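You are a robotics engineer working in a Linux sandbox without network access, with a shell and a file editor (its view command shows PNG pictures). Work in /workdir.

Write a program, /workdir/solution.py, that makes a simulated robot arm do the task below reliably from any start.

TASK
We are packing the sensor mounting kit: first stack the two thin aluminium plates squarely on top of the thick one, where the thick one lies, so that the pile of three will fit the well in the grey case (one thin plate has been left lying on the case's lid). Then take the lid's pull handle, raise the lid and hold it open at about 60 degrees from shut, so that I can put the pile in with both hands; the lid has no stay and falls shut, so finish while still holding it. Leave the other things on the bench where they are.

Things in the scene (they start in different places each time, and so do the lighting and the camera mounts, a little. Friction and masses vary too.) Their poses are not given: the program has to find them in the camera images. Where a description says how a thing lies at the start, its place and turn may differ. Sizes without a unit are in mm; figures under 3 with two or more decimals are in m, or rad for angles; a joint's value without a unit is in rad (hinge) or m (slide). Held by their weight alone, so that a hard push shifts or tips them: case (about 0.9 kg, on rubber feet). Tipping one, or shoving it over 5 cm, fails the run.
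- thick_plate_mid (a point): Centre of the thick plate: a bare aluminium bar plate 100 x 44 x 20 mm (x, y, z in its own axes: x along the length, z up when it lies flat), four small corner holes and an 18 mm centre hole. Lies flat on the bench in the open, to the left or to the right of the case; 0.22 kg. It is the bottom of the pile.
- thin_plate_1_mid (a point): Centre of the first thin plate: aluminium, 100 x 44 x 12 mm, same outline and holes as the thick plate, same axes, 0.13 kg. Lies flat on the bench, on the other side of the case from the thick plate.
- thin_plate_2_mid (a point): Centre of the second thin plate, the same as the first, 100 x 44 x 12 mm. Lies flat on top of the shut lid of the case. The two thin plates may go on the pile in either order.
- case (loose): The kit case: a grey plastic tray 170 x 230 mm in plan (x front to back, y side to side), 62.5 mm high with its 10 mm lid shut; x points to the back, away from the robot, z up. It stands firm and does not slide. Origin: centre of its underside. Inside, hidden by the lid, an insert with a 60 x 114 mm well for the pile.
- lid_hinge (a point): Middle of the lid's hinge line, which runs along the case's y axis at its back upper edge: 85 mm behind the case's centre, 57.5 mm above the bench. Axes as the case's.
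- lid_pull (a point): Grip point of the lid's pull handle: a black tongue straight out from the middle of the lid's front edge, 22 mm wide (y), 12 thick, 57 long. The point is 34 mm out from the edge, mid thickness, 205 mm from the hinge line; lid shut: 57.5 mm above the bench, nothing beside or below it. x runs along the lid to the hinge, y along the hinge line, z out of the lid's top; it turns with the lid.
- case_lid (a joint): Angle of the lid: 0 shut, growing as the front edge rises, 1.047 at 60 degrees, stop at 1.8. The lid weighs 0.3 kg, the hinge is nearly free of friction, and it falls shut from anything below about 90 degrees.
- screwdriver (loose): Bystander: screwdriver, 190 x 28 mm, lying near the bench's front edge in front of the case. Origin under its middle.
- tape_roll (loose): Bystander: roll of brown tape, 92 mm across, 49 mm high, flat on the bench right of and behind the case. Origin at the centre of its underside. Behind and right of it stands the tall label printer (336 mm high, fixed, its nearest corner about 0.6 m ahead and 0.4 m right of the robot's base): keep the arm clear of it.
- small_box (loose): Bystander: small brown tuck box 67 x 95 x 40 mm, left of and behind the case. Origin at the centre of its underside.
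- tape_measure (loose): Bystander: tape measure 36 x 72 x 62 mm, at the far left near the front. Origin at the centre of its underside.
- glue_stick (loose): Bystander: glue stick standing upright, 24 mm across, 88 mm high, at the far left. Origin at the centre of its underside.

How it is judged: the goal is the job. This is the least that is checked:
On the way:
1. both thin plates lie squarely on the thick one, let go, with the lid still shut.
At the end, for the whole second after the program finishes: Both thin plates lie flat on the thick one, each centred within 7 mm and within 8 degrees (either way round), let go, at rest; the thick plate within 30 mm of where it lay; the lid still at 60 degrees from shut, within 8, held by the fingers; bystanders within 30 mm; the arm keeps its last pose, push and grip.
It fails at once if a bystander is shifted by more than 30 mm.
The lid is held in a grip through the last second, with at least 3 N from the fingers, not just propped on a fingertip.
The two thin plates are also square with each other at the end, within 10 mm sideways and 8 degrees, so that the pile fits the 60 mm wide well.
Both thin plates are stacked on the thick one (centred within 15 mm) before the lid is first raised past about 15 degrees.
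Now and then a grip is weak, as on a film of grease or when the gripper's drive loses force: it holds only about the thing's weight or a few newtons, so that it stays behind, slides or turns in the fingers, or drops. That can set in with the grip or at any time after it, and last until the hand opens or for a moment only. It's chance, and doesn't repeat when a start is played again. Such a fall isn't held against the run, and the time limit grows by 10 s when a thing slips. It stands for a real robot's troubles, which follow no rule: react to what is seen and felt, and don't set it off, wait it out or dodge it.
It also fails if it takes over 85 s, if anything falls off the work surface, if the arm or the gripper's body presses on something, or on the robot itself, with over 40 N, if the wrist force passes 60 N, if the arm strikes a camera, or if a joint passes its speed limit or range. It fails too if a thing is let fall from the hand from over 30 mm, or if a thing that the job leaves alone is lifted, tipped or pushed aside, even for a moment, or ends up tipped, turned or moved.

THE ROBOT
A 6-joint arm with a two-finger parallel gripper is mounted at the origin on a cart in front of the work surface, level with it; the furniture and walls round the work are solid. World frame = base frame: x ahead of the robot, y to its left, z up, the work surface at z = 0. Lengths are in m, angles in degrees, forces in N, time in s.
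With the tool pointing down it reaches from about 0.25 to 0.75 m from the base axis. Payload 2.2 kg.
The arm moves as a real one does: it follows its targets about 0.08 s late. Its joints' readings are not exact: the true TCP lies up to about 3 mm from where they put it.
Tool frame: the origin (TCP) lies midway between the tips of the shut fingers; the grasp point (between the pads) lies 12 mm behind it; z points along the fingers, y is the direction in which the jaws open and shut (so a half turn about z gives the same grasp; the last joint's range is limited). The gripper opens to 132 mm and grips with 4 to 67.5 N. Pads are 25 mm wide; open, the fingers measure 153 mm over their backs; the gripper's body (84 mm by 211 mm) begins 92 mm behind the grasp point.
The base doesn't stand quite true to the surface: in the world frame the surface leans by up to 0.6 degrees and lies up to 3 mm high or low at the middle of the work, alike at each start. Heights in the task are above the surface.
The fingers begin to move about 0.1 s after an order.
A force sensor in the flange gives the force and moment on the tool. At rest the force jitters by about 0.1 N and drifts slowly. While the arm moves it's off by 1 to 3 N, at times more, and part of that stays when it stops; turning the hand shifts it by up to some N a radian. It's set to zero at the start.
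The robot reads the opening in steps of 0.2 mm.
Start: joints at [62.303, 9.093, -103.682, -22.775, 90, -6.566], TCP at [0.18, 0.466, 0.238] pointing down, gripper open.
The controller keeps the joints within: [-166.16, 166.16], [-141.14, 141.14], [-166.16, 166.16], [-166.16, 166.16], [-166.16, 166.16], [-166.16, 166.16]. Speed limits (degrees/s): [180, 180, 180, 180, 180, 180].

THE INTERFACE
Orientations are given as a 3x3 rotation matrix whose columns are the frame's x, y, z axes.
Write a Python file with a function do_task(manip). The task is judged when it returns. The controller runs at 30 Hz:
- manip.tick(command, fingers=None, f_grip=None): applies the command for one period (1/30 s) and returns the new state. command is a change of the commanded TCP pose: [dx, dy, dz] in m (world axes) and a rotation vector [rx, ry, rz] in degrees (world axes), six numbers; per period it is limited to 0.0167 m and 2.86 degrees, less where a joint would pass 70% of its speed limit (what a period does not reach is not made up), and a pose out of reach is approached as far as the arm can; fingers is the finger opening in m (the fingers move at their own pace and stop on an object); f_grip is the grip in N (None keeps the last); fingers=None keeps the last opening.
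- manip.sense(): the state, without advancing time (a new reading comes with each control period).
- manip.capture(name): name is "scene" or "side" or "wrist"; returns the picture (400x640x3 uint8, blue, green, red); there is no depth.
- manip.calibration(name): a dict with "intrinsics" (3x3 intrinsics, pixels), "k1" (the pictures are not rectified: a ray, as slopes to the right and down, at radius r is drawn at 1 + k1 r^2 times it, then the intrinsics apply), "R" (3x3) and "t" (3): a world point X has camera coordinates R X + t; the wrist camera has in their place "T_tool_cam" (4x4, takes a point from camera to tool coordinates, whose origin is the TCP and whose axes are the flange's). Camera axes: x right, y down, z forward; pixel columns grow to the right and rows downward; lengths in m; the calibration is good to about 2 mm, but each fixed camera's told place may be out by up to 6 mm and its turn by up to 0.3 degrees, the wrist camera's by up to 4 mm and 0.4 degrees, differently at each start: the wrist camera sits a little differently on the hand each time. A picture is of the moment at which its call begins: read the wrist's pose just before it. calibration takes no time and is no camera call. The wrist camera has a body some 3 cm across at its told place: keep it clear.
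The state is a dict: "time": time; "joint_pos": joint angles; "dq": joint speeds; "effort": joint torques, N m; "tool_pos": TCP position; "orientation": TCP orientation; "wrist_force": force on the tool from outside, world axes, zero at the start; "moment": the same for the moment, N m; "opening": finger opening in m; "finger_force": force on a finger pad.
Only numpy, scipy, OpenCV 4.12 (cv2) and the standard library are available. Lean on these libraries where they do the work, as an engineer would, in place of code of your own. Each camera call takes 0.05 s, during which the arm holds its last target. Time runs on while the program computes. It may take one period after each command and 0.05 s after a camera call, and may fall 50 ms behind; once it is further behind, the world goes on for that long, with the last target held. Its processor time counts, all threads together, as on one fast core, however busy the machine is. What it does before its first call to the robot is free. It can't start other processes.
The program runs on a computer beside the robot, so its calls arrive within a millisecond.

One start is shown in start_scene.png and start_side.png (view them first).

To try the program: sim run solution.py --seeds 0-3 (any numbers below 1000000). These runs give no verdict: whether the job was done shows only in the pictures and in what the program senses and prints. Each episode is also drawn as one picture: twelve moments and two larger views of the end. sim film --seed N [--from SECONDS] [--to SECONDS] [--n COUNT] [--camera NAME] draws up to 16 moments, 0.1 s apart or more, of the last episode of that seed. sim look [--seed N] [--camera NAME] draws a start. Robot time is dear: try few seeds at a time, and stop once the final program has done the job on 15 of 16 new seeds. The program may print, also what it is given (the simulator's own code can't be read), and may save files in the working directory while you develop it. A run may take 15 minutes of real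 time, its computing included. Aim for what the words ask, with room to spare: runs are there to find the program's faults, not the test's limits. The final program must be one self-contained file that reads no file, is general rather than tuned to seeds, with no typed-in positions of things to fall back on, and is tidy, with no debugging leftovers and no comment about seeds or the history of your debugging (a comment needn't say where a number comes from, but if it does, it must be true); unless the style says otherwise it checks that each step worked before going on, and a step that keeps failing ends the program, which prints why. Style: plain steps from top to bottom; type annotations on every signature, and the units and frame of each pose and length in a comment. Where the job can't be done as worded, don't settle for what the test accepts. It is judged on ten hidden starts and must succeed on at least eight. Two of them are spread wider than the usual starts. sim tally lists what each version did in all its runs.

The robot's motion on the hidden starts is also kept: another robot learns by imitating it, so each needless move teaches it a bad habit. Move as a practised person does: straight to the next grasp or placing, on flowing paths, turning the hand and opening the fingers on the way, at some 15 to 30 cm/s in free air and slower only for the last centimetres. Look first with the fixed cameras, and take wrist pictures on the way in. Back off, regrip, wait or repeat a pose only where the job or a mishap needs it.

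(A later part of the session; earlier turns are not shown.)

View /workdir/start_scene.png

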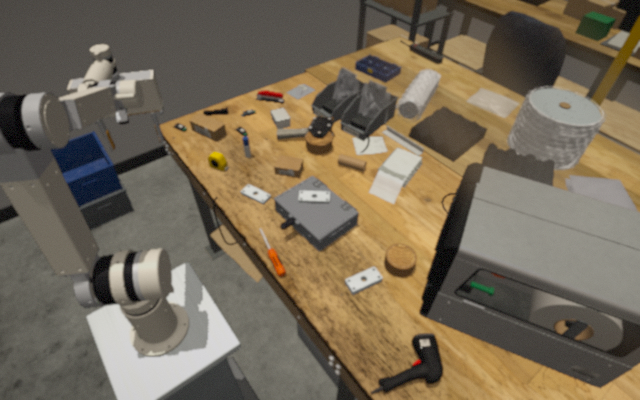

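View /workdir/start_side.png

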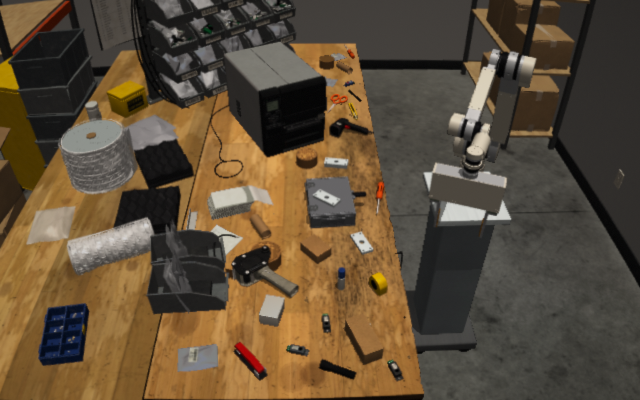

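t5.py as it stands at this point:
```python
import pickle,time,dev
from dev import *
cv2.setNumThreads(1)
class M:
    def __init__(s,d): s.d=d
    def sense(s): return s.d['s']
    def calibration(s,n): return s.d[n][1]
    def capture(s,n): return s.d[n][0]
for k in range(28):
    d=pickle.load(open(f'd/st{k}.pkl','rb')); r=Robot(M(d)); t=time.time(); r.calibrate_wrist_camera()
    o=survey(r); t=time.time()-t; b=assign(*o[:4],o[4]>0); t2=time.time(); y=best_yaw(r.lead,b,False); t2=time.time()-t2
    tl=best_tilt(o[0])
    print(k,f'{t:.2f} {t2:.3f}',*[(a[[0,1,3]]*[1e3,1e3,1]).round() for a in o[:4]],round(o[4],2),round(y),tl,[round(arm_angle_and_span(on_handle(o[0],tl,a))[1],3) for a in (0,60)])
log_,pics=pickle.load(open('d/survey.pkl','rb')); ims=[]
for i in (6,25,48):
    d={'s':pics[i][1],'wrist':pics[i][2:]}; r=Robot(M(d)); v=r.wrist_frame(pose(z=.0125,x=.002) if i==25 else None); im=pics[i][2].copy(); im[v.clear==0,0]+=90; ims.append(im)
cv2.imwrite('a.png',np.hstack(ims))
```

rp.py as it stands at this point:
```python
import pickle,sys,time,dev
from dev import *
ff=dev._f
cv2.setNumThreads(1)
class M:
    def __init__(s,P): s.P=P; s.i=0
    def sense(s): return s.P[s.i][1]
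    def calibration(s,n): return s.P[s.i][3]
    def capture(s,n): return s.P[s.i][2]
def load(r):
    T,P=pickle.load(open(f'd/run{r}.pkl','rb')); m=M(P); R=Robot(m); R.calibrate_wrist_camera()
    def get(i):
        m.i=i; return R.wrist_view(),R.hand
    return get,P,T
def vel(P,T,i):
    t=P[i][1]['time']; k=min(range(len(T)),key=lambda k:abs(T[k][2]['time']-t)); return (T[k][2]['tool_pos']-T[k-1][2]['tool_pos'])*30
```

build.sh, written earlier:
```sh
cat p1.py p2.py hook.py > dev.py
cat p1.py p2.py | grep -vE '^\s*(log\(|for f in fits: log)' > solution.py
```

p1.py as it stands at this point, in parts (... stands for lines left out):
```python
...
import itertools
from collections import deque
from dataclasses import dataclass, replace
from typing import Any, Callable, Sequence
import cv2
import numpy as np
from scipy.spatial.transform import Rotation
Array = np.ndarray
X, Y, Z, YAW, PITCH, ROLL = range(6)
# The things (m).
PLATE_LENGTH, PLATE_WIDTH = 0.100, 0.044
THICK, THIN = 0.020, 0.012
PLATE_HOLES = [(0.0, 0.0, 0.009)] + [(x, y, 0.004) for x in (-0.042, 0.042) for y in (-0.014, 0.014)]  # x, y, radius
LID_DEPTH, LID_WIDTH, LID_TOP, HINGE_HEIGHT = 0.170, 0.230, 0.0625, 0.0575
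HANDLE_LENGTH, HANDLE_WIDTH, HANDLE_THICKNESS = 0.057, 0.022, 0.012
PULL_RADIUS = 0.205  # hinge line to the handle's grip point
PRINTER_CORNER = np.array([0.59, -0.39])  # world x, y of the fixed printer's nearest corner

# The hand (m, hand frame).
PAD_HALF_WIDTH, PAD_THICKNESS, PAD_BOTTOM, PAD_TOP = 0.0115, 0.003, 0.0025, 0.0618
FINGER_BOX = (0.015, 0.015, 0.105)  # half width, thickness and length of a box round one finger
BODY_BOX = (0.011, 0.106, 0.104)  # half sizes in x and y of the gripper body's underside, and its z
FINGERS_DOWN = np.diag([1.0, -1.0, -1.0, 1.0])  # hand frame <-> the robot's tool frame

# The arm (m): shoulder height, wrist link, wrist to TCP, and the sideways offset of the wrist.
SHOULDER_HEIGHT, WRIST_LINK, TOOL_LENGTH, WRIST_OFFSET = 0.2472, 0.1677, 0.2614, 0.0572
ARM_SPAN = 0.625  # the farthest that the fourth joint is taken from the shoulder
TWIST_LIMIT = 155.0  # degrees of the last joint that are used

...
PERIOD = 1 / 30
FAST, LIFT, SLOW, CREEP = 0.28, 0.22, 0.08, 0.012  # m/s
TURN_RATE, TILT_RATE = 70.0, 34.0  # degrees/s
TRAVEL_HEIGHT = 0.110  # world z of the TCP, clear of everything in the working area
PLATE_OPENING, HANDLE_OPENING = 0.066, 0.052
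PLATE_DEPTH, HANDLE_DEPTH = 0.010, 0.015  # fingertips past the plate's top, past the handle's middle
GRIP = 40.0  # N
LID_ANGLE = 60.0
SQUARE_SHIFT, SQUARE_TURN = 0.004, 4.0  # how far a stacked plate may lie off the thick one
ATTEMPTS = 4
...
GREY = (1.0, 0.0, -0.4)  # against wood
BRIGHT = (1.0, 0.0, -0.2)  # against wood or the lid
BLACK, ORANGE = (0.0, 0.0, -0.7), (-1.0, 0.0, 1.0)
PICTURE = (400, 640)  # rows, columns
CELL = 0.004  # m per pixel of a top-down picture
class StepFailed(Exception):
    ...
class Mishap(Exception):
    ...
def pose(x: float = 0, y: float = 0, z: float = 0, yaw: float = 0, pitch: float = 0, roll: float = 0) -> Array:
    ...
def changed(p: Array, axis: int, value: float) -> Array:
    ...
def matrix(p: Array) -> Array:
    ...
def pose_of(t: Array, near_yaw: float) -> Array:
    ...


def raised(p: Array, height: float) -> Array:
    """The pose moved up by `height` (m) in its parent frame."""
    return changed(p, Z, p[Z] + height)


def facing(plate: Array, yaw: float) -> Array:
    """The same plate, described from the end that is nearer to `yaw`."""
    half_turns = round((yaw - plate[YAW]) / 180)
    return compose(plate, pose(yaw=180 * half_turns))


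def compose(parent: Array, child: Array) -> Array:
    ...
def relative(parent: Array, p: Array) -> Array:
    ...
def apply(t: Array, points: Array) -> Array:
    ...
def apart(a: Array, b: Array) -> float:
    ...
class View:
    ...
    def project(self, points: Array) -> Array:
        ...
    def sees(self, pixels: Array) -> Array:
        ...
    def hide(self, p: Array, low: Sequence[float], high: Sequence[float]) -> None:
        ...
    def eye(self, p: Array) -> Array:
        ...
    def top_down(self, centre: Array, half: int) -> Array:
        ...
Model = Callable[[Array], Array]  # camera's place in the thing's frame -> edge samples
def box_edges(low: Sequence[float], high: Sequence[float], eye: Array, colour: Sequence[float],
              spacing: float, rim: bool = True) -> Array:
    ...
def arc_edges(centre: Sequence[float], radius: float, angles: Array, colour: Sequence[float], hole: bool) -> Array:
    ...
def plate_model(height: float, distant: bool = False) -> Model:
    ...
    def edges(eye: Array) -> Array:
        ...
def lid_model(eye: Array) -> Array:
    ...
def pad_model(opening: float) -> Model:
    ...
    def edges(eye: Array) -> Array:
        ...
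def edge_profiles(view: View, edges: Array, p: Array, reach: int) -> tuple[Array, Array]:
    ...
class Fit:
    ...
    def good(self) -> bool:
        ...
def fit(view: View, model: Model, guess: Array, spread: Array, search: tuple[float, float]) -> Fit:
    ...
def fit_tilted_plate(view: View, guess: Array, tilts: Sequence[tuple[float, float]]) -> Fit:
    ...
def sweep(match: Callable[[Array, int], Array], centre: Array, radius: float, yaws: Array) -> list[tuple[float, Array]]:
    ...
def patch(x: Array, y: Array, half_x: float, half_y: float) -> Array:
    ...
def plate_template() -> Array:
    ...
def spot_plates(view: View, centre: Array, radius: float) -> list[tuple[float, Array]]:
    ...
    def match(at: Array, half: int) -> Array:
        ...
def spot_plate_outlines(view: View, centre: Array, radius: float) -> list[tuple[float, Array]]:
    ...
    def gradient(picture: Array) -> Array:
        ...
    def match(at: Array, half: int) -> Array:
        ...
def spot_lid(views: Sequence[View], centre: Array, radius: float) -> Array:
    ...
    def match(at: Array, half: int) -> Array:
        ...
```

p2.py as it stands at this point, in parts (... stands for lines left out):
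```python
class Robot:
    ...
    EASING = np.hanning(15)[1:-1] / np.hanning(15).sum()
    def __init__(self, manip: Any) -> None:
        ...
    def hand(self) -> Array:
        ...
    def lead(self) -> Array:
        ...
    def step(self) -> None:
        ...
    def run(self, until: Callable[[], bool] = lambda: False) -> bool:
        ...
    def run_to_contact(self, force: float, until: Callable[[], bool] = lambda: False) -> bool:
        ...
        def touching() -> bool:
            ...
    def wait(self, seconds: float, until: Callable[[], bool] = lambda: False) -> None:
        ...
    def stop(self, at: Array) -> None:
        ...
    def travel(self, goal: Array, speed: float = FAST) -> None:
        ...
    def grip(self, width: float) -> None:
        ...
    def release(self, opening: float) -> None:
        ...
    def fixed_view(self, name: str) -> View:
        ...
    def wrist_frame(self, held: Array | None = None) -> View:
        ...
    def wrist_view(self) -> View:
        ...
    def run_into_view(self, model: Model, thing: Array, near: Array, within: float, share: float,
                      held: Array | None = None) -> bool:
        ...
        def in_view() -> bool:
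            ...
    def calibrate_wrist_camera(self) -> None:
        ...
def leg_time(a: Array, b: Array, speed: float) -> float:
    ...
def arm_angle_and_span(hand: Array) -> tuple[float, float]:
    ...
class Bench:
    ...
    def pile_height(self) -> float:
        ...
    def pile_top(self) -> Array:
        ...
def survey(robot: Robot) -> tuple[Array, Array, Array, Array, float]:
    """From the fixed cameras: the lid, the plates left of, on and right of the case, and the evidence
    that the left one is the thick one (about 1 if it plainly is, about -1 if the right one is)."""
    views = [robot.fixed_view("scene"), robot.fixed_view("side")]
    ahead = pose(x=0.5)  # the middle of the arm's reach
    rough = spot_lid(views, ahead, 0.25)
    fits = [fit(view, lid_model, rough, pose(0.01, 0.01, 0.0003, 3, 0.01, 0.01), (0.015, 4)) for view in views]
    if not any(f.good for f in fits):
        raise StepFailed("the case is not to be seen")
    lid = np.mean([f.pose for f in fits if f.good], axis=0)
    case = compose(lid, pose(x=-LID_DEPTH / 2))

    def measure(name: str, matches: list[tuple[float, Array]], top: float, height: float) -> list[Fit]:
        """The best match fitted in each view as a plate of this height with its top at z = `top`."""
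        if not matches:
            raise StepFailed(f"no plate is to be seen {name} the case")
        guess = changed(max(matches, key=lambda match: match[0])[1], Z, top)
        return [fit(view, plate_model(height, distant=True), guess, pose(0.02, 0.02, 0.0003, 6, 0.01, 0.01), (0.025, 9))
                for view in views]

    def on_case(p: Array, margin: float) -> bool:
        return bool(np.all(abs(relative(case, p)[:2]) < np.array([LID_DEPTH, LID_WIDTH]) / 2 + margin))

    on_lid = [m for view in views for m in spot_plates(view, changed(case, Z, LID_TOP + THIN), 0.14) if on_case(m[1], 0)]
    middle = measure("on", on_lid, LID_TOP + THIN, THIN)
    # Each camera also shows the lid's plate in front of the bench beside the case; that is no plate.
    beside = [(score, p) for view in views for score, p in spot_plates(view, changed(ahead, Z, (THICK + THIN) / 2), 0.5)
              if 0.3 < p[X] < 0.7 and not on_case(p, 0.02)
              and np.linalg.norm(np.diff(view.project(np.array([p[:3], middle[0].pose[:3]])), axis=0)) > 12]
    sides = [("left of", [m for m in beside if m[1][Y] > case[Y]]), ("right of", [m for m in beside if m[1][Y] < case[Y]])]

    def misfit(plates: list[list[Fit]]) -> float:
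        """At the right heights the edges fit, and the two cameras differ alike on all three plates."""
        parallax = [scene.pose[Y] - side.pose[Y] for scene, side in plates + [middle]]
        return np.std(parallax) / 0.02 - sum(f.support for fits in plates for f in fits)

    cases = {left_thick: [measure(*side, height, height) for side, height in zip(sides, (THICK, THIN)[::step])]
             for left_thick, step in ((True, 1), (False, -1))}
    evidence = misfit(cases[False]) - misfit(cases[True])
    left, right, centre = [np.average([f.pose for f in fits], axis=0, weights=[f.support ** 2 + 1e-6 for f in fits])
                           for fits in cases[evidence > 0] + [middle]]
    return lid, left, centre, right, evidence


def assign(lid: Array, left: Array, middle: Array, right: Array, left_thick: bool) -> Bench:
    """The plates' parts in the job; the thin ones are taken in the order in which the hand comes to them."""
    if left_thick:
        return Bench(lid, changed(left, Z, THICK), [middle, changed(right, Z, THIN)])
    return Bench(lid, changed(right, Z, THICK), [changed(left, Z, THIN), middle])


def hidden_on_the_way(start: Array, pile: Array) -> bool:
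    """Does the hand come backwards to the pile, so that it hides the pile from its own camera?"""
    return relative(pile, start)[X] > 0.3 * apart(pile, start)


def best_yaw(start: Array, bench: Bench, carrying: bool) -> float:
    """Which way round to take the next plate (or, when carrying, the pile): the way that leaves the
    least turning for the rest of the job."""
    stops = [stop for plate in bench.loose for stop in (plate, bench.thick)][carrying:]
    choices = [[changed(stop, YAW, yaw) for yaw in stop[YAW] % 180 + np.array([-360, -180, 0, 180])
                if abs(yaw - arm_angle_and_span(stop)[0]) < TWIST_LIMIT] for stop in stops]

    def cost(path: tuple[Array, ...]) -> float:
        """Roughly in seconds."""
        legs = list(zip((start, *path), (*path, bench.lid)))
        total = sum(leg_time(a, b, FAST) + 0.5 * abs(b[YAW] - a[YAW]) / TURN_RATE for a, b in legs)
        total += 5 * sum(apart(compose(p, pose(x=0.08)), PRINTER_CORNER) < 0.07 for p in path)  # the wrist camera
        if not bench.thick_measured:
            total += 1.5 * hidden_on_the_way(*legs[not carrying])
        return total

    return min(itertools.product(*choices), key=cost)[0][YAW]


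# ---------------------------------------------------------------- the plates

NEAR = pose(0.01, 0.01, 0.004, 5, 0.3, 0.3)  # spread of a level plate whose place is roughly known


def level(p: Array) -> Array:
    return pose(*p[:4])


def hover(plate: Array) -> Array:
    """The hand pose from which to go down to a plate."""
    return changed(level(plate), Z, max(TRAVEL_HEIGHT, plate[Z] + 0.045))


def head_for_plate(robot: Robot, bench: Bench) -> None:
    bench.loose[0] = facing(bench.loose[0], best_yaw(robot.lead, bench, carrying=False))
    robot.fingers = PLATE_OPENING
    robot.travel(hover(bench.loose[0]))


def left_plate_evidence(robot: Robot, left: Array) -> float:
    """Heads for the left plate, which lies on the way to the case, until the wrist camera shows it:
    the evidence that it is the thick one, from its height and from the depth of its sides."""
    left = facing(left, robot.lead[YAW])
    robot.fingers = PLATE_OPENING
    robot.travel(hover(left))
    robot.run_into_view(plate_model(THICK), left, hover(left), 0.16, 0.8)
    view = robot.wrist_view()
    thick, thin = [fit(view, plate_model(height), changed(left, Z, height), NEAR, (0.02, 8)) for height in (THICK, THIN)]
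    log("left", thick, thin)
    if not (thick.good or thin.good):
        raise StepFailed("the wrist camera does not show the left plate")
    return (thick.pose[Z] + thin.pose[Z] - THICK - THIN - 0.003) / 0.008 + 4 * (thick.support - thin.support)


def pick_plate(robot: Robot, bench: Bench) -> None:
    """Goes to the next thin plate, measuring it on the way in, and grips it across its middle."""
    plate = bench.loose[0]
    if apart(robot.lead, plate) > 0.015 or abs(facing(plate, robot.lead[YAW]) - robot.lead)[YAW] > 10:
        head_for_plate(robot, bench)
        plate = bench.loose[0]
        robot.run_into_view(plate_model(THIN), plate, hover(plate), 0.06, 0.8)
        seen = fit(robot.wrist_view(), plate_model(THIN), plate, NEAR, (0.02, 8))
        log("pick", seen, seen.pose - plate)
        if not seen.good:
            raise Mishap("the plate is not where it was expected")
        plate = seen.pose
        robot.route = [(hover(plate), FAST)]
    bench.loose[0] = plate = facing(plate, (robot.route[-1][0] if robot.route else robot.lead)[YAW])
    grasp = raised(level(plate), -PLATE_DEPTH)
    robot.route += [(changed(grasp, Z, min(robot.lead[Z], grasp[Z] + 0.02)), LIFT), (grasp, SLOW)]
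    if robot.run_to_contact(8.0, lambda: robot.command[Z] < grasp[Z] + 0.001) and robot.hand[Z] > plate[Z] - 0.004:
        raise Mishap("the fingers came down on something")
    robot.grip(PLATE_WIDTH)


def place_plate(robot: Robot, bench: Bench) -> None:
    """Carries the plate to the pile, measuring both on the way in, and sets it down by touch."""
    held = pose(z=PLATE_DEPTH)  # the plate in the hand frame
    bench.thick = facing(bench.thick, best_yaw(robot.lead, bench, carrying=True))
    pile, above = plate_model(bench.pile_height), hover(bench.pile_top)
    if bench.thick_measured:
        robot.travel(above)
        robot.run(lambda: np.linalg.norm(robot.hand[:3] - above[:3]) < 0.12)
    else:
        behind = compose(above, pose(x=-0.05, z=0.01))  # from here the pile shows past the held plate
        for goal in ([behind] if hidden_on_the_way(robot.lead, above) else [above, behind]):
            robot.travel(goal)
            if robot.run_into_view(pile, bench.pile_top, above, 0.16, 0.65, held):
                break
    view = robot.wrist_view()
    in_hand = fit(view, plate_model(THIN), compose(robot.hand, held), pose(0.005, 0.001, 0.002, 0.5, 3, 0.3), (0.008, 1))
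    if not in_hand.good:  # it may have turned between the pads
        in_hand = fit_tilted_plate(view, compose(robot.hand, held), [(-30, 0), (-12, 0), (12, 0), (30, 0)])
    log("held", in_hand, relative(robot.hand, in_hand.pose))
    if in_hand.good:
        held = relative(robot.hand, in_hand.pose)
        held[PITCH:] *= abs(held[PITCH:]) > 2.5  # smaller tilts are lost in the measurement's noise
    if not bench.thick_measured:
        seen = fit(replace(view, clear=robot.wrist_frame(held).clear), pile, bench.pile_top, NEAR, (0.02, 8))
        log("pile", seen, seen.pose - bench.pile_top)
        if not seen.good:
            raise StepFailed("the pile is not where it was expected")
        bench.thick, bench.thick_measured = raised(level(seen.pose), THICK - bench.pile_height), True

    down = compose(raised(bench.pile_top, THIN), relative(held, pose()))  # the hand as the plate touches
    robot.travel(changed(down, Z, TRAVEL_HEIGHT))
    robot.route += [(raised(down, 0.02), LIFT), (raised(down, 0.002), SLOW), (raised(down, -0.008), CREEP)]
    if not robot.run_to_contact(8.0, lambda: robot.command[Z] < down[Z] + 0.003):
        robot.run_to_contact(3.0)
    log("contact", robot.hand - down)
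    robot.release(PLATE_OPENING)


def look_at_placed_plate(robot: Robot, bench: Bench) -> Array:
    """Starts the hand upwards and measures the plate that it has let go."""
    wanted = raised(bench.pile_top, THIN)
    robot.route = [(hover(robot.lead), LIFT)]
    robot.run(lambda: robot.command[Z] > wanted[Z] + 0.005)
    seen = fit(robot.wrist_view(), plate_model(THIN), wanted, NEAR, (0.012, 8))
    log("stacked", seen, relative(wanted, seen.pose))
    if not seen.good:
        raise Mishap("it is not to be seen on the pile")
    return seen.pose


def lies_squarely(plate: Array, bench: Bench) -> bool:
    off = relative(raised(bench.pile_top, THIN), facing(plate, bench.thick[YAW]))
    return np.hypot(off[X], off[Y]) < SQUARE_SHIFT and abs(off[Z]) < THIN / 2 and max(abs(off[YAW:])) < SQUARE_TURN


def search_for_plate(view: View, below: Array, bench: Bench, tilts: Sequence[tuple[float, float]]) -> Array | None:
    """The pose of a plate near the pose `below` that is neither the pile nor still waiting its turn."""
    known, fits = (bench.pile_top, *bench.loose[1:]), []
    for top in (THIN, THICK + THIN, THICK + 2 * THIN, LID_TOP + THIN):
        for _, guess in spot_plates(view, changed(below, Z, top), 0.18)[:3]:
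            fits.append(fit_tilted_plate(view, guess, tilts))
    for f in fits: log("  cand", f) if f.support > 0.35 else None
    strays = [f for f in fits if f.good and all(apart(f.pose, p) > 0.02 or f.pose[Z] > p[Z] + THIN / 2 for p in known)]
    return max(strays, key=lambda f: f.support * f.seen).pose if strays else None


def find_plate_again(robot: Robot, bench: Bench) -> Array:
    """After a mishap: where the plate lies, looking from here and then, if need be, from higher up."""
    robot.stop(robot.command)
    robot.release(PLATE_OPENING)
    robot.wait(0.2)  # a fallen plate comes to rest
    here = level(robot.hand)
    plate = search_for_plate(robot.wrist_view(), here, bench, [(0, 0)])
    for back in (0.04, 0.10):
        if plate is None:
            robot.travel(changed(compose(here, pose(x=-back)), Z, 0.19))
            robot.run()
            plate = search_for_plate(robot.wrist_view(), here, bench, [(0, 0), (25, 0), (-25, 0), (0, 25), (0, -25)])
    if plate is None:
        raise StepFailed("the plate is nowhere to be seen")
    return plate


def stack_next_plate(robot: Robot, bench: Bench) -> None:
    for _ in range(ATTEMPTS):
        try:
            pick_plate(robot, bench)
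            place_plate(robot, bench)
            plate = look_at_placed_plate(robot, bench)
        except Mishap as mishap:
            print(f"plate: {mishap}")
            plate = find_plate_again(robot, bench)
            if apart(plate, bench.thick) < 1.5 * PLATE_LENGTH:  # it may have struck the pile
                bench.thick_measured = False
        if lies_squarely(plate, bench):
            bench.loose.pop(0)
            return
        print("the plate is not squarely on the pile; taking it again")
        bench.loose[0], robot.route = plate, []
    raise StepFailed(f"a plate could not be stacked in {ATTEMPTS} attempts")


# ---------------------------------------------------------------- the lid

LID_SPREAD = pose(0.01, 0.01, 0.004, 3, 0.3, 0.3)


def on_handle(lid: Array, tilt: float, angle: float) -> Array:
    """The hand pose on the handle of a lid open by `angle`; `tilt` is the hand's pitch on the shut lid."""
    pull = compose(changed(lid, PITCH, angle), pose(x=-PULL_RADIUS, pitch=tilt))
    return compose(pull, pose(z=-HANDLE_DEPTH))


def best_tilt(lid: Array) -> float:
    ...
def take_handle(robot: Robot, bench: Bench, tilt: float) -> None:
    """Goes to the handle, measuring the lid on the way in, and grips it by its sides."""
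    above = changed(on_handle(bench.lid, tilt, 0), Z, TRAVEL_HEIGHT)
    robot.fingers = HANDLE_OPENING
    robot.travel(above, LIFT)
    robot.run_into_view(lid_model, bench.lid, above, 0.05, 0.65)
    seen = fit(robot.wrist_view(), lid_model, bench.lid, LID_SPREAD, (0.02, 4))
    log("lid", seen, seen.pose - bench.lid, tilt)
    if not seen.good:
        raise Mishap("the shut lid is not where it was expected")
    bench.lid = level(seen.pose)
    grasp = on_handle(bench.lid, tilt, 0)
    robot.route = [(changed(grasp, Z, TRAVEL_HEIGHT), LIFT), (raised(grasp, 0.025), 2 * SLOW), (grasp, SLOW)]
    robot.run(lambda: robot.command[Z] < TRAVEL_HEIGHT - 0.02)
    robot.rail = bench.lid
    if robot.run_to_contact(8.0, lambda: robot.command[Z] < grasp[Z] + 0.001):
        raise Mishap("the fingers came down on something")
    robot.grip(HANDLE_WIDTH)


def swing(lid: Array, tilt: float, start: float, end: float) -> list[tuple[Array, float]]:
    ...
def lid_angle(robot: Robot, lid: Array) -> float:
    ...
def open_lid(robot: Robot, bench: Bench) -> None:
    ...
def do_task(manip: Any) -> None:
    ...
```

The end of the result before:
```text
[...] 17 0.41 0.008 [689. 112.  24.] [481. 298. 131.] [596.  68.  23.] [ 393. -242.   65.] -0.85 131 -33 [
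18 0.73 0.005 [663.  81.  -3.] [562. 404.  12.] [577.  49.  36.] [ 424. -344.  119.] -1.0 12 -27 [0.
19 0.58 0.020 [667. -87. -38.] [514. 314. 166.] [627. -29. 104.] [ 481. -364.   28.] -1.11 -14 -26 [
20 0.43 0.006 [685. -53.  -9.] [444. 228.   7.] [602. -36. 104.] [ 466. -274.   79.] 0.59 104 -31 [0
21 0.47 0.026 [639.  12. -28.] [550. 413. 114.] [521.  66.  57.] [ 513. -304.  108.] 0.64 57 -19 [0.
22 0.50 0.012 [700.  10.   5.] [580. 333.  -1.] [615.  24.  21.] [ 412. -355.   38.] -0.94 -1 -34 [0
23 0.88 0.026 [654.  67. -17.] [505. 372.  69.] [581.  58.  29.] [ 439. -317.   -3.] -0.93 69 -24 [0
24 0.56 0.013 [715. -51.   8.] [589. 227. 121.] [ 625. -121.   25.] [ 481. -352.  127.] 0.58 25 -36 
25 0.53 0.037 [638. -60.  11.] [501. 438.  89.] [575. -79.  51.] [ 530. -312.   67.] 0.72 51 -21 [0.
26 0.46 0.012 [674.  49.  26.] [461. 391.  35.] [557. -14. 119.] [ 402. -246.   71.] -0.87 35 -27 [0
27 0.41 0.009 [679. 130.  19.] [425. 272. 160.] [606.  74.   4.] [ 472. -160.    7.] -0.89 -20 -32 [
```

```bash
cd /workdir; OMP_NUM_THREADS=1 python3 t5.py > surv.txt; python3 - <<'E'
import re,numpy as np,cv2
from rp import *
c=np.array([.58,-.395]); a=np.radians(27); u=np.array([np.cos(a),np.sin(a)]); w=np.array([np.sin(a),-np.cos(a)])
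poly=np.float32([c,c+.28*u,c+.28*u+.5*w,c+.5*w])*1000
for l in open('surv.txt'):
    x,y,yaw=map(float,re.findall(r'\[(.*?)\]',l)[3].split())
    pts=np.array([[i,j,0] for i in np.linspace(-42,42,9) for j in np.linspace(-105.5,105.5,15)])
    Q=apply(matrix(pose(x,y,0,yaw)),pts)
    print(l.split()[0],x,y,yaw,round(min(-cv2.pointPolygonTest(poly,tuple(map(float,q[:2])),True) for q in Q)),end=' | ')
ims=[]
for r,i in ((9,7),(11,5),(11,8),(4,6),(5,7),(5,8)):
    get,P,T=load(r); v,H=get(i); im=P[i][2].copy(); im=(255*(im/255)**.5).astype('u1')
    for z in (0,.05,.1,.15):
        L=np.array([[*(c+t*u),z] for t in np.linspace(0,.2,30)]+[[*(c+t*w),z] for t in np.linspace(0,.1,15)])
        for q in v.project(L): cv2.circle(im,tuple(np.int32(q)),1,(0,0,255) if z==0 else (0,255,0),-1)
    ims.append(im)
cv2.imwrite('a.png',np.vstack([np.hstack(ims[:3]),np.hstack(ims[3:])]))
E
```

View /workdir/a.png

```text
0 436.0 -168.0 37.0 162 | 1 498.0 -269.0 148.0 94 | 2 452.0 -329.0 70.0 37 | 3 496.0 -307.0 -3.0 47 | 4 499.0 -262.0 15.0 43 | 5 557.0 -215.0 36.0 60 | 6 475.0 -284.0 -1.0 65 | 7 494.0 -293.0 132.0 91 | 8 453.0 -333.0 45.0 28 | 9 426.0 -225.0 46.0 123 | 10 529.0 -217.0 130.0 127 | 11 399.0 -306.0 58.0 95 | 12 481.0 -327.0 167.0 70 | 13 596.0 -178.0 11.0 73 | 14 508.0 -242.0 163.0 74 | 15 541.0 -249.0 -3.0 35 | 16 442.0 -315.0 27.0 53 | 17 393.0 -242.0 65.0 130 | 18 424.0 -344.0 119.0 78 | 19 481.0 -364.0 28.0 30 | 20 466.0 -274.0 79.0 62 | 21 513.0 -304.0 108.0 54 | 22 412.0 -355.0 38.0 72 | 23 439.0 -317.0 -3.0 103 | 24 481.0 -352.0 127.0 52 | 25 530.0 -312.0 67.0 -11 | 26 402.0 -246.0 71.0 119 | 27 472.0 -160.0 7.0 145 |
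```

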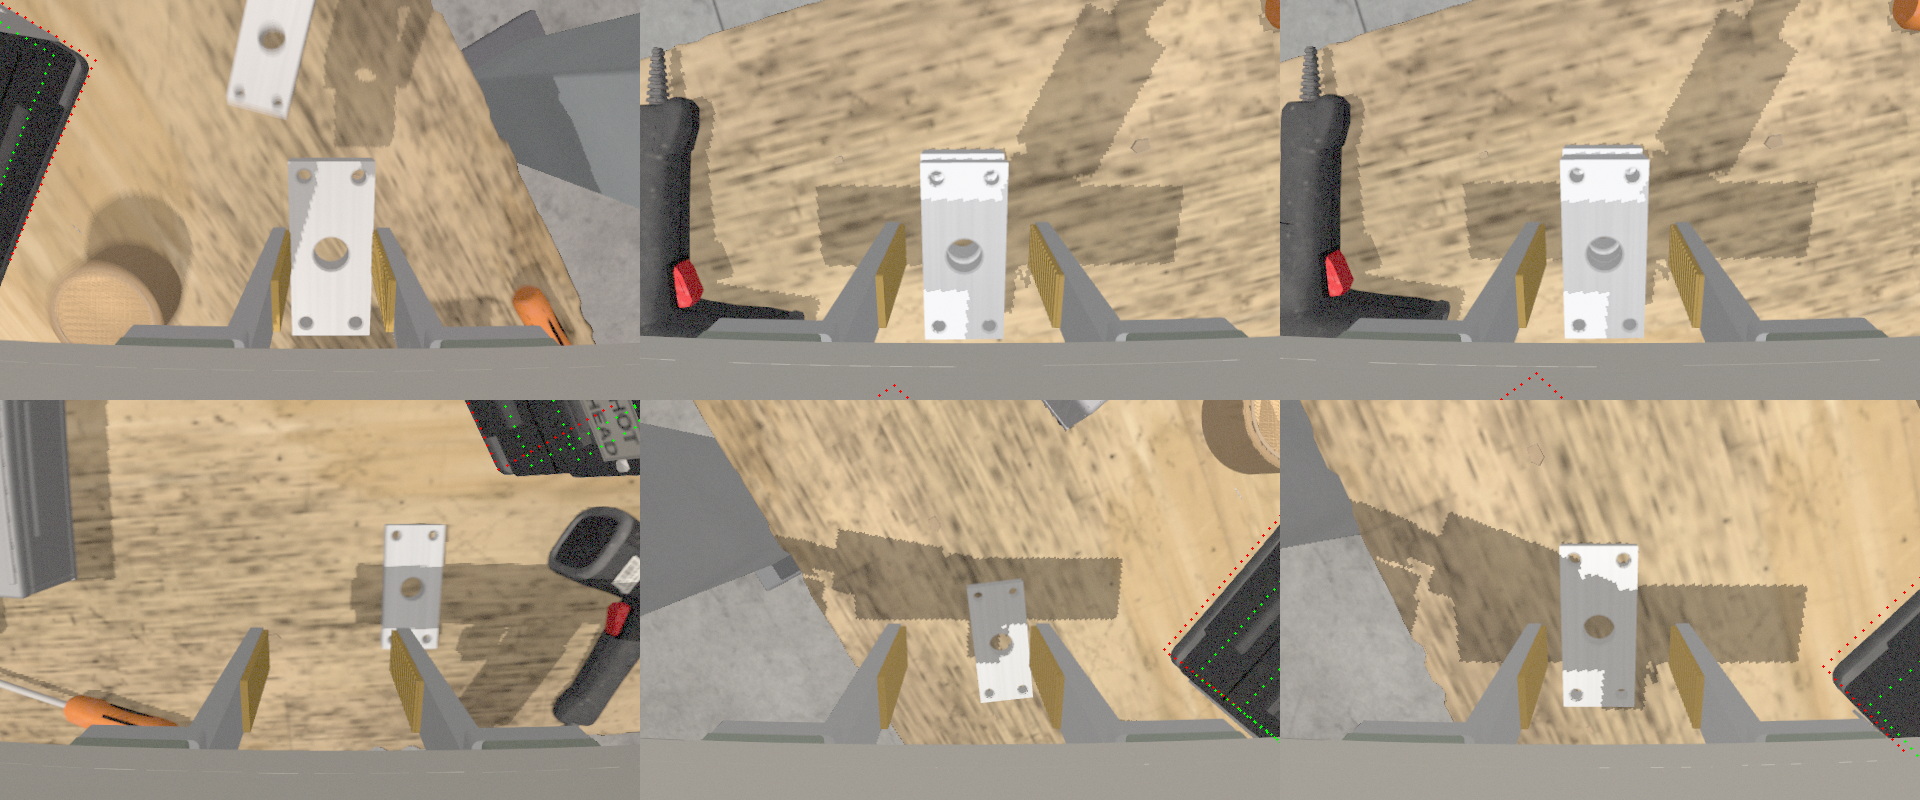

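```bash
cd /workdir; python3 - <<'E'
s=open('p1.py').read()
s=s.replace("SOFT ** 2","16")
s=s.replace("PRINTER_CORNER = np.array([0.59, -0.39])  # world x, y of the fixed printer's nearest corner\n","""
# The fixed furniture (m, world frame).
SURFACE = (-0.0013, 0.0055, -0.005)  # the bench's top, measured by touch: z = a + b x + c y
PRINTER = np.array([0.58, -0.395, 0.0, 27.0, 0.0, 0.0])  # its nearest corner; it fills x > 0, y < 0 of this pose
PRINTER_GAP = 0.015  # wanted between it and the hand
""")
s=s.replace("FINGERS_DOWN =","""BULK = np.array([(x, y, z) for x in np.linspace(-0.042, 0.042, 7) for y in np.linspace(-0.106, 0.106, 17)
                 for z in (0.104, 0.18)]
                + [(x, y, 0.2) for x in (0.07, 0.1) for y in (-0.02, 0.02)])  # points on the body and the camera
FINGERS_DOWN =""")
s=s.replace('''def facing(''','''def level(p: Array) -> Array:
    return pose(*p[:4])


def resting(p: Array, height: float) -> Array:
    """The pose made level and put `height` (m) above the bench's top."""
    return changed(level(p), Z, np.dot(SURFACE, (1, p[X], p[Y])) + height)


def facing(''')
open('p1.py','w').write(s)

s=open('p2.py').read()
s=s.replace("lid = np.mean([f.pose for f in fits if f.good], axis=0)","lid = resting(np.mean([f.pose for f in fits if f.good], axis=0), HINGE_HEIGHT)")
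a=s.index("def assign("); b=s.index("def look_at_placed_plate")
s=s[:a]+'''def assign(lid: Array, left: Array, middle: Array, right: Array, left_thick: bool) -> Bench:
    """The plates' parts in the job; the thin ones are taken in the order in which the hand comes to them."""
    middle = resting(middle, LID_TOP + THIN)
    if left_thick:
        return Bench(lid, resting(left, THICK), [middle, resting(right, THIN)])
    return Bench(lid, resting(right, THICK), [resting(left, THIN), middle])


# ---------------------------------------------------------------- planning

def on_plate(plate: Array, tilt: float) -> Array:
    """The hand pose that grips a plate across its middle, leaning by `tilt` about the jaws' axis."""
    return raised(pose(*plate[:4], tilt), PAD_HALF_WIDTH * abs(np.sin(np.radians(tilt))) - PLATE_DEPTH)


def hover(hand: Array) -> Array:
    """The hand pose from which to go down to this one."""
    return changed(hand, Z, max(TRAVEL_HEIGHT, hand[Z] + 0.055))


def crowding(hand: Array) -> float:
    """By how much (m) the hand comes closer to the printer than it should; 0 if it doesn't."""
    if apart(hand, PRINTER) > 0.4:
        return 0.0
    outside = apply(np.linalg.inv(matrix(PRINTER)) @ matrix(hand), BULK)[:, :2] * (-1, 1)
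    gaps = np.linalg.norm(outside.clip(0), axis=1) + outside.max(1).clip(None, 0)
    return max(0.0, PRINTER_GAP - gaps.min())


def viewpoint(hand: Array, back: float) -> Array:
    """A hand pose `back` (m) behind this one, or beside it if the printer is in the way."""
    shifts = [pose(x=-back), pose(x=-0.02, y=0.07), pose(x=-0.02, y=-0.07)]
    return min((changed(compose(level(hand), shift), PITCH, hand[PITCH]) for shift in shifts), key=crowding)


def hidden_on_the_way(start: Array, end: Array) -> bool:
    """Does the hand come backwards to `end`, so that it hides the place from its own camera?"""
    return relative(level(end), start)[X] > 0.3 * apart(end, start)


def plan_transfer(start: Array, bench: Bench) -> tuple[float, float, float]:
    """The hand's yaw at the next plate, its yaw at the pile and its tilt at both: clear of the
    printer, and with the least turning over the rest of the job."""
    def ways_round(plate: Array) -> list[Array]:
        yaws = plate[YAW] % 180 + np.array([-360, -180, 0, 180])
        return [changed(plate, YAW, yaw) for yaw in yaws if abs(yaw - arm_angle_and_span(level(plate))[0]) < TWIST_LIMIT]

    def seconds(a: Array, b: Array) -> float:
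        return leg_time(a, b, FAST) + 0.5 * abs(b[YAW] - a[YAW]) / TURN_RATE

    def transfer(plate: Array, pile: Array) -> tuple[float, Array, Array]:
        """Its cost, roughly in seconds, and the hand poses at both ends."""
        options = []
        for tilt in (0, 8, -8, 16, -16, 24, -24):
            pick, place = on_plate(plate, tilt), on_plate(pile, tilt)
            crowded = max(crowding(pick + share * (place - pick)) for share in (0, 0.1, 0.9, 1))
            options.append((seconds(pick, place) + 0.03 * abs(tilt) + 500 * crowded, pick, place))
            if not crowded:
                break
        return min(options, key=lambda option: option[0])

    def cost(transfers: tuple[tuple[float, Array, Array], ...]) -> float:
        costs, picks, places = zip(*transfers)
        blind = not bench.thick_measured and hidden_on_the_way(picks[0], places[0])
        return sum(costs) + sum(map(seconds, (start, *places), (*picks, bench.lid))) + 1.5 * blind

    choices = [[transfer(*ends) for ends in itertools.product(ways_round(plate), ways_round(bench.thick))]
               for plate in bench.loose]
    _, pick, place = min(itertools.product(*choices), key=cost)[0]
    return pick[YAW], place[YAW], pick[PITCH]


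# ---------------------------------------------------------------- the plates

# Spreads of a level thing whose place is roughly known. A picture on the move may be blurred, which
# makes a thing look nearer, so its height is measured only from a hand that is still or nearly so.
AT_ITS_HEIGHT = pose(0.01, 0.01, 0.0001, 5, 0.1, 0.1)
AT_ANY_HEIGHT = pose(0.01, 0.01, 0.004, 5, 0.3, 0.3)


def left_plate_evidence(robot: Robot, left: Array) -> float:
    """Goes over the left plate, which lies on the way to the case, and measures its height:
    1 if it is that of the thick plate, -1 if that of a thin one."""
    left = resting(facing(left, robot.lead[YAW]), (THICK + THIN) / 2)
    robot.fingers = PLATE_OPENING
    robot.travel(hover(left))
    robot.run()
    seen = fit(robot.wrist_view(), plate_model((THICK + THIN) / 2), left, AT_ANY_HEIGHT, (0.02, 8))
    log("left", seen, seen.pose - left)
    if not seen.good:
        raise StepFailed("the wrist camera does not show the left plate")
    return 2 * (seen.pose[Z] - left[Z]) / (THICK - THIN)


def measure_on_the_way(robot: Robot, model: Model, guess: Array, name: str) -> Array:
    """A thing's pose from a wrist picture now; if that is too blurred, from one at the route's end."""
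    for _ in range(2):
        seen = fit(robot.wrist_view(), model, guess, AT_ITS_HEIGHT, (0.022, 8))
        log(name, seen, seen.pose - guess)
        if seen.good:
            return seen.pose
        robot.run()
    raise Mishap(f"the {name} is not where it was expected")


def pick_plate(robot: Robot, bench: Bench) -> Array:
    """Goes to the next thin plate, measuring it on the way in, and grips it across its middle.
    Returns the plate's pose in the hand frame."""
    pick_yaw, place_yaw, tilt = plan_transfer(robot.lead, bench)
    log("plan", round(pick_yaw), round(place_yaw), tilt)
    plate, bench.thick = facing(bench.loose[0], pick_yaw), facing(bench.thick, place_yaw)
    grasp = on_plate(plate, tilt)
    robot.fingers = PLATE_OPENING
    if apart(robot.lead, grasp) > 0.015 or max(abs(grasp - robot.lead)[YAW:]) > 10:  # not just measured from above
        robot.travel(hover(grasp))
        robot.run_into_view(plate_model(THIN), plate, hover(grasp), 0.06, 0.8)
        bench.loose[0] = plate = measure_on_the_way(robot, plate_model(THIN), plate, "plate")
        grasp = on_plate(plate, tilt)
        robot.route = [(hover(grasp), FAST)]
    robot.route += [(changed(grasp, Z, min(robot.lead[Z], grasp[Z] + 0.02)), LIFT), (grasp, SLOW)]
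    if robot.run_to_contact(8.0, lambda: robot.command[Z] < grasp[Z] + 0.001) and robot.hand[Z] > grasp[Z] + 0.006:
        raise Mishap("the fingers came down on something")
    robot.grip(PLATE_WIDTH)
    return relative(grasp, level(plate))


def measure_in_hand(view: View, hand: Array, held: Array) -> Array:
    """The held plate's pose in the hand frame; `held` is how it should lie."""
    guess = compose(hand, held)
    seen = fit(view, plate_model(THIN), guess, pose(0.004, 0.004, 0.002, 0.5, 3, 0.3), (0.008, 1))
    if not seen.good:  # it may have turned between the pads
        seen = fit_tilted_plate(view, guess, [(-30, 0), (-12, 0), (12, 0), (30, 0)])
    log("held", seen, relative(hand, seen.pose))
    if not seen.good:
        return held
    measured = changed(relative(hand, seen.pose), ROLL, 0)
    return measured if abs(measured - held)[PITCH] > 2.5 else changed(measured, PITCH, held[PITCH])


def place_plate(robot: Robot, bench: Bench, held: Array) -> None:
    """Carries the plate to the pile, measuring both on the way in, and sets it down by touch."""
    def touching_pose() -> Array:
        return compose(raised(bench.pile_top, THIN), relative(held, pose()))

    pile, above = plate_model(bench.pile_height), changed(touching_pose(), Z, TRAVEL_HEIGHT)
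    lookout = raised(viewpoint(above, 0.05), 0.01)  # from straight above, the held plate hides the pile
    if bench.thick_measured:
        robot.travel(above)
        robot.run(lambda: np.linalg.norm(robot.hand[:3] - above[:3]) < 0.12)
    else:
        for goal in [lookout] if hidden_on_the_way(robot.lead, above) else [above, lookout]:
            robot.travel(goal)
            if robot.run_into_view(pile, bench.pile_top, above, 0.16, 0.65, held):
                break
    view = robot.wrist_view()
    held = measure_in_hand(view, robot.hand, held)
    if not bench.thick_measured:
        seen = fit(replace(view, clear=robot.wrist_frame(held).clear), pile, bench.pile_top, AT_ITS_HEIGHT, (0.022, 8))
        log("pile", seen, seen.pose - bench.pile_top)
        if not seen.good:  # too blurred: once more from a standstill
            robot.travel(lookout)
            robot.run()
            view = replace(robot.wrist_view(), clear=robot.wrist_frame(held).clear)
            seen = fit(view, pile, bench.pile_top, AT_ITS_HEIGHT, (0.03, 15))
            log("pile", seen, seen.pose - bench.pile_top)
        if not seen.good:
            raise StepFailed("the pile is not where it was expected")
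        bench.thick, bench.thick_measured = resting(seen.pose, THICK), True

    down = touching_pose()
    robot.travel(changed(down, Z, TRAVEL_HEIGHT))
    robot.route += [(raised(down, 0.02), LIFT), (raised(down, 0.003), SLOW), (raised(down, -0.008), CREEP)]
    if not robot.run_to_contact(8.0, lambda: robot.command[Z] < down[Z] + 0.004):
        robot.run_to_contact(3.0)
    log("contact", robot.hand - down)
    robot.release(PLATE_OPENING)


'''+s[b:]
s=s.replace("wanted, NEAR, (0.012, 8))","wanted, AT_ANY_HEIGHT, (0.012, 8))").replace("robot.route = [(hover(robot.lead), LIFT)]","robot.route = [(changed(robot.lead, Z, TRAVEL_HEIGHT), LIFT)]")
s=s.replace("spot_plates(view, changed(below, Z, top), 0.18)[:3]","spot_plate_outlines(view, resting(below, top), 0.18)[:3]")
a=s.index("def search_for_plate"); b=s.index("def stack_next_plate")
s=s[:a]+'''def search_for_plate(view: View, below: Array, bench: Bench, tilts: Sequence[tuple[float, float]]) -> Array | None:
    """The pose of a plate near the pose `below` that is neither the pile nor still waiting its turn."""
    left_behind = fit(view, plate_model(THIN), bench.loose[0], AT_ANY_HEIGHT, (0.02, 10))
    log("  behind", left_behind)
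    if left_behind.support > 0.7 and left_behind.seen > 0.5:
        return left_behind.pose
    fits = [fit_tilted_plate(view, guess, tilts) for top in (THIN, THICK + 1.5 * THIN, LID_TOP + THIN)
            for _, guess in spot_plate_outlines(view, resting(below, top), 0.18)[:3]]
    for f in fits: log("  cand", f) if f.support > 0.35 else None
    known = (bench.pile_top, *bench.loose[1:])
    strays = [f for f in fits if f.support > 0.55 and f.seen > 0.5
              and all(apart(f.pose, p) > 0.02 or f.pose[Z] > p[Z] + THIN / 2 for p in known)]
    return max(strays, key=lambda f: f.support).pose if strays else None


def find_plate_again(robot: Robot, bench: Bench) -> Array:
    """After a mishap: where the plate lies, looking from here and then, if need be, from higher up."""
    robot.stop(robot.command)
    if robot.state["opening"] < PLATE_WIDTH - 0.003 and robot.lead[Z] < TRAVEL_HEIGHT - 0.02:
        robot.route = [(raised(robot.lead, 0.02), LIFT)]  # fingers that opened on the plate would drag it
        robot.wait(0.15)
    robot.release(PLATE_OPENING)
    robot.wait(0.2)  # a fallen plate comes to rest
    here = robot.hand
    plate = search_for_plate(robot.wrist_view(), here, bench, [(0, 0)])
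    for back in (0.03, 0.10):
        if plate is None:
            robot.travel(changed(viewpoint(here, back), Z, 0.19))
            robot.run()
            plate = search_for_plate(robot.wrist_view(), here, bench, [(0, 0), (25, 0), (-25, 0), (0, 25), (0, -25)])
    if plate is None:
        raise StepFailed("the plate is nowhere to be seen")
    return plate


'''+s[b:]
s=s.replace('''            pick_plate(robot, bench)
            place_plate(robot, bench)
''','''            held = pick_plate(robot, bench)
            place_plate(robot, bench, held)
''')
s=s.replace('''LID_SPREAD = pose(0.01, 0.01, 0.004, 3, 0.3, 0.3)


''','')
a=s.index("    seen = fit(robot.wrist_view(), lid_model, bench.lid, LID_SPREAD"); b=s.index("    grasp = on_handle(bench.lid, tilt, 0)")
s=s[:a]+'''    bench.lid = level(measure_on_the_way(robot, lid_model, bench.lid, "shut lid"))
'''+s[b:]
open('p2.py','w').write(s)
E
sh build.sh; cat > t9.py <<'E'
from dev import *
import re,time
rng=np.random.default_rng(0)
st=pose(.18,.466,.238,68.9)
def sim(b):
    cur=st; out=[]; worst=0; tt=0
    while b.loose:
        t=time.time(); y1,y2,tl=plan_transfer(cur,b); tt=max(tt,time.time()-t); out.append((round(y1),round(y2),tl))
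        for g in (on_plate(changed(b.loose[0],3,y1),tl),on_plate(changed(b.thick,3,y2),tl)):
            worst=max(worst,max(crowding(cur+s*(g-cur)) for s in np.linspace(0,1,40))); cur=g
        b.loose.pop(0); b.thick_measured=True
    g=on_handle(b.lid,best_tilt(b.lid),0); worst=max(worst,max(crowding(cur+s*(g-cur)) for s in np.linspace(0,1,40)))
    return out,round(15-worst*1e3),round(tt,3)
for l in open('surv.txt'):
    P=[list(map(float,a.split())) for a in re.findall(r'\[(.*?)\]',l)[:4]]; P=[pose(p[0]/1e3,p[1]/1e3,0,p[2]) for p in P]; P[0]=resting(P[0],.0575)
    print(l.split()[0],*[sim(assign(*P,k)) for k in (True,False)])
print('wide')
W=[]
for i in range(150):
    r=pose(rng.uniform(.47,.56),rng.uniform(-.35,-.26),0,rng.uniform(0,180))
    if apart(r,PRINTER)<.085: continue
    W.append(sim(assign(P[0],changed(P[1],3,rng.uniform(0,180)),changed(P[2],3,rng.uniform(0,180)),r,i%2))[1])
print(np.sort(W)[:30],len(W))
E
OMP_NUM_THREADS=1 python3 t9.py | sed 's/np.float64//g'
```

```text
0 ([(63, 47, (0.0)), (37, 47, (0.0))], 15, 0.015) ([(47, 37, (0.0)), (63, 37, (0.0))], 15, 0.008)
1 ([(64, -27, (0.0)), (-32, -27, (0.0))], 15, 0.01) ([(-27, -32, (0.0)), (-116, -32, (0.0))], 15, 0.004)
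2 ([(9, -12, (0.0)), (70, -12, (0.0))], 15, 0.006) ([(-12, -110, (0.0)), (9, 70, (0.0))], 15, 0.007)
3 ([(-15, -5, (0.0)), (-3, -5, (0.0))], 15, 0.005) ([(-5, -3, (0.0)), (-15, -3, (0.0))], 15, 0.005)
4 ([(98, 143, (0.0)), (15, -37, (0.0))], 15, 0.016) ([(-37, 15, (0.0)), (98, 15, (0.0))], 15, 0.009)
5 ([(-27, -53, (0.0)), (36, -53, (0.0))], 15, 0.003) ([(127, 36, (0.0)), (-27, 36, (0.0))], 15, 0.016)
6 ([(52, 40, (0.0)), (-1, 40, (0.0))], 15, 0.004) ([(40, -1, (0.0)), (52, -1, (0.0))], 15, 0.008)
7 ([(-28, 18, (0.0)), (-48, 18, (0.0))], 15, 0.003) ([(18, -48, (0.0)), (-28, -48, (0.0))], 15, 0.003)
8 ([(81, 124, (0.0)), (45, -56, (0.0))], 15, 0.009) ([(-56, -135, (0.0)), (-99, -135, (0.0))], 15, 0.01)
9 ([(-27, 44, (0.0)), (46, 44, (0.0))], 15, 0.004) ([(44, 46, (0.0)), (-27, 46, (0.0))], 15, 0.007)
10 ([(100, 59, (0.0)), (-50, 59, (0.0))], 15, 0.003) ([(59, -50, (0.0)), (-80, -50, (0.0))], 15, 0.004)
11 ([(83, 96, (0.0)), (58, 96, (0.0))], 15, 0.007) ([(96, 58, (0.0)), (83, 58, (0.0))], 15, 0.009)
12 ([(-48, 8, (0.0)), (-13, 8, (0.0))], 15, 0.004) ([(8, -13, (0.0)), (-48, -13, (0.0))], 15, 0.007)
13 ([(28, 120, (0.0)), (11, -60, (0.0))], 15, 0.013) ([(120, 11, (0.0)), (28, 11, (0.0))], 15, 0.01)
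14 ([(48, 27, (0.0)), (-17, 27, (0.0))], 15, 0.003) ([(27, -17, (0.0)), (48, -17, (0.0))], 15, 0.004)
15 ([(39, 103, (0.0)), (-3, -77, (0.0))], 15, 0.008) ([(103, -3, (0.0)), (39, -3, (0.0))], 15, 0.011)
16 ([(60, 137, (0.0)), (27, -43, (0.0))], 15, 0.011) ([(137, 27, (0.0)), (60, 27, (0.0))], 15, 0.011)
17 ([(23, 131, (0.0)), (65, -49, (0.0))], 15, 0.006) ([(131, 65, (0.0)), (23, 65, (0.0))], 15, 0.006)
18 ([(36, 12, (0.0)), (-61, 12, (0.0))], 15, 0.003) ([(12, -61, (0.0)), (-144, -61, (0.0))], 15, 0.004)
19 ([(104, 166, (0.0)), (28, -14, (0.0))], 4, 0.012) ([(-14, -152, (0.0)), (-76, 28, (0.0))], -2, 0.022)
20 ([(104, 7, (0.0)), (79, 7, (0.0))], 15, 0.003) ([(7, -101, (0.0)), (-76, -101, (0.0))], 15, 0.005)
21 ([(57, 114, (0.0)), (108, -66, (0.0))], 15, 0.006) ([(-66, -72, (0.0)), (-123, -72, (0.0))], 15, 0.01)
22 ([(21, -1, (0.0)), (38, -1, (0.0))], 15, 0.006) ([(-1, 38, (0.0)), (21, 38, (0.0))], 15, 0.007)
23 ([(29, 69, (0.0)), (-3, 69, (0.0))], 15, 0.007) ([(69, -3, (0.0)), (29, -3, (0.0))], 15, 0.01)
24 ([(25, -59, (0.0)), (-53, -59, (0.0))], 15, 0.008) ([(-59, -53, (0.0)), (25, -53, (-8.0))], 7, 0.006)
25 ([(51, 89, (0.0)), (67, 89, (24.0))], 15, 0.015) ([(89, 67, (24.0)), (51, 67, (24.0))], 15, 0.039)
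26 ([(119, 35, (0.0)), (71, 35, (0.0))], 15, 0.003) ([(35, 71, (0.0)), (119, 71, (0.0))], 15, 0.016)
27 ([(4, -20, (0.0)), (7, -20, (0.0))], 15, 0.006) ([(-20, 7, (0.0)), (4, 7, (0.0))], 15, 0.007)
wide
[-11  -7   1   5   5   7   8   8   8  10  11  11  11  12  12  13  14  15
  15  15  15  15  15  15  15  15  15  15  15  15] 129
```

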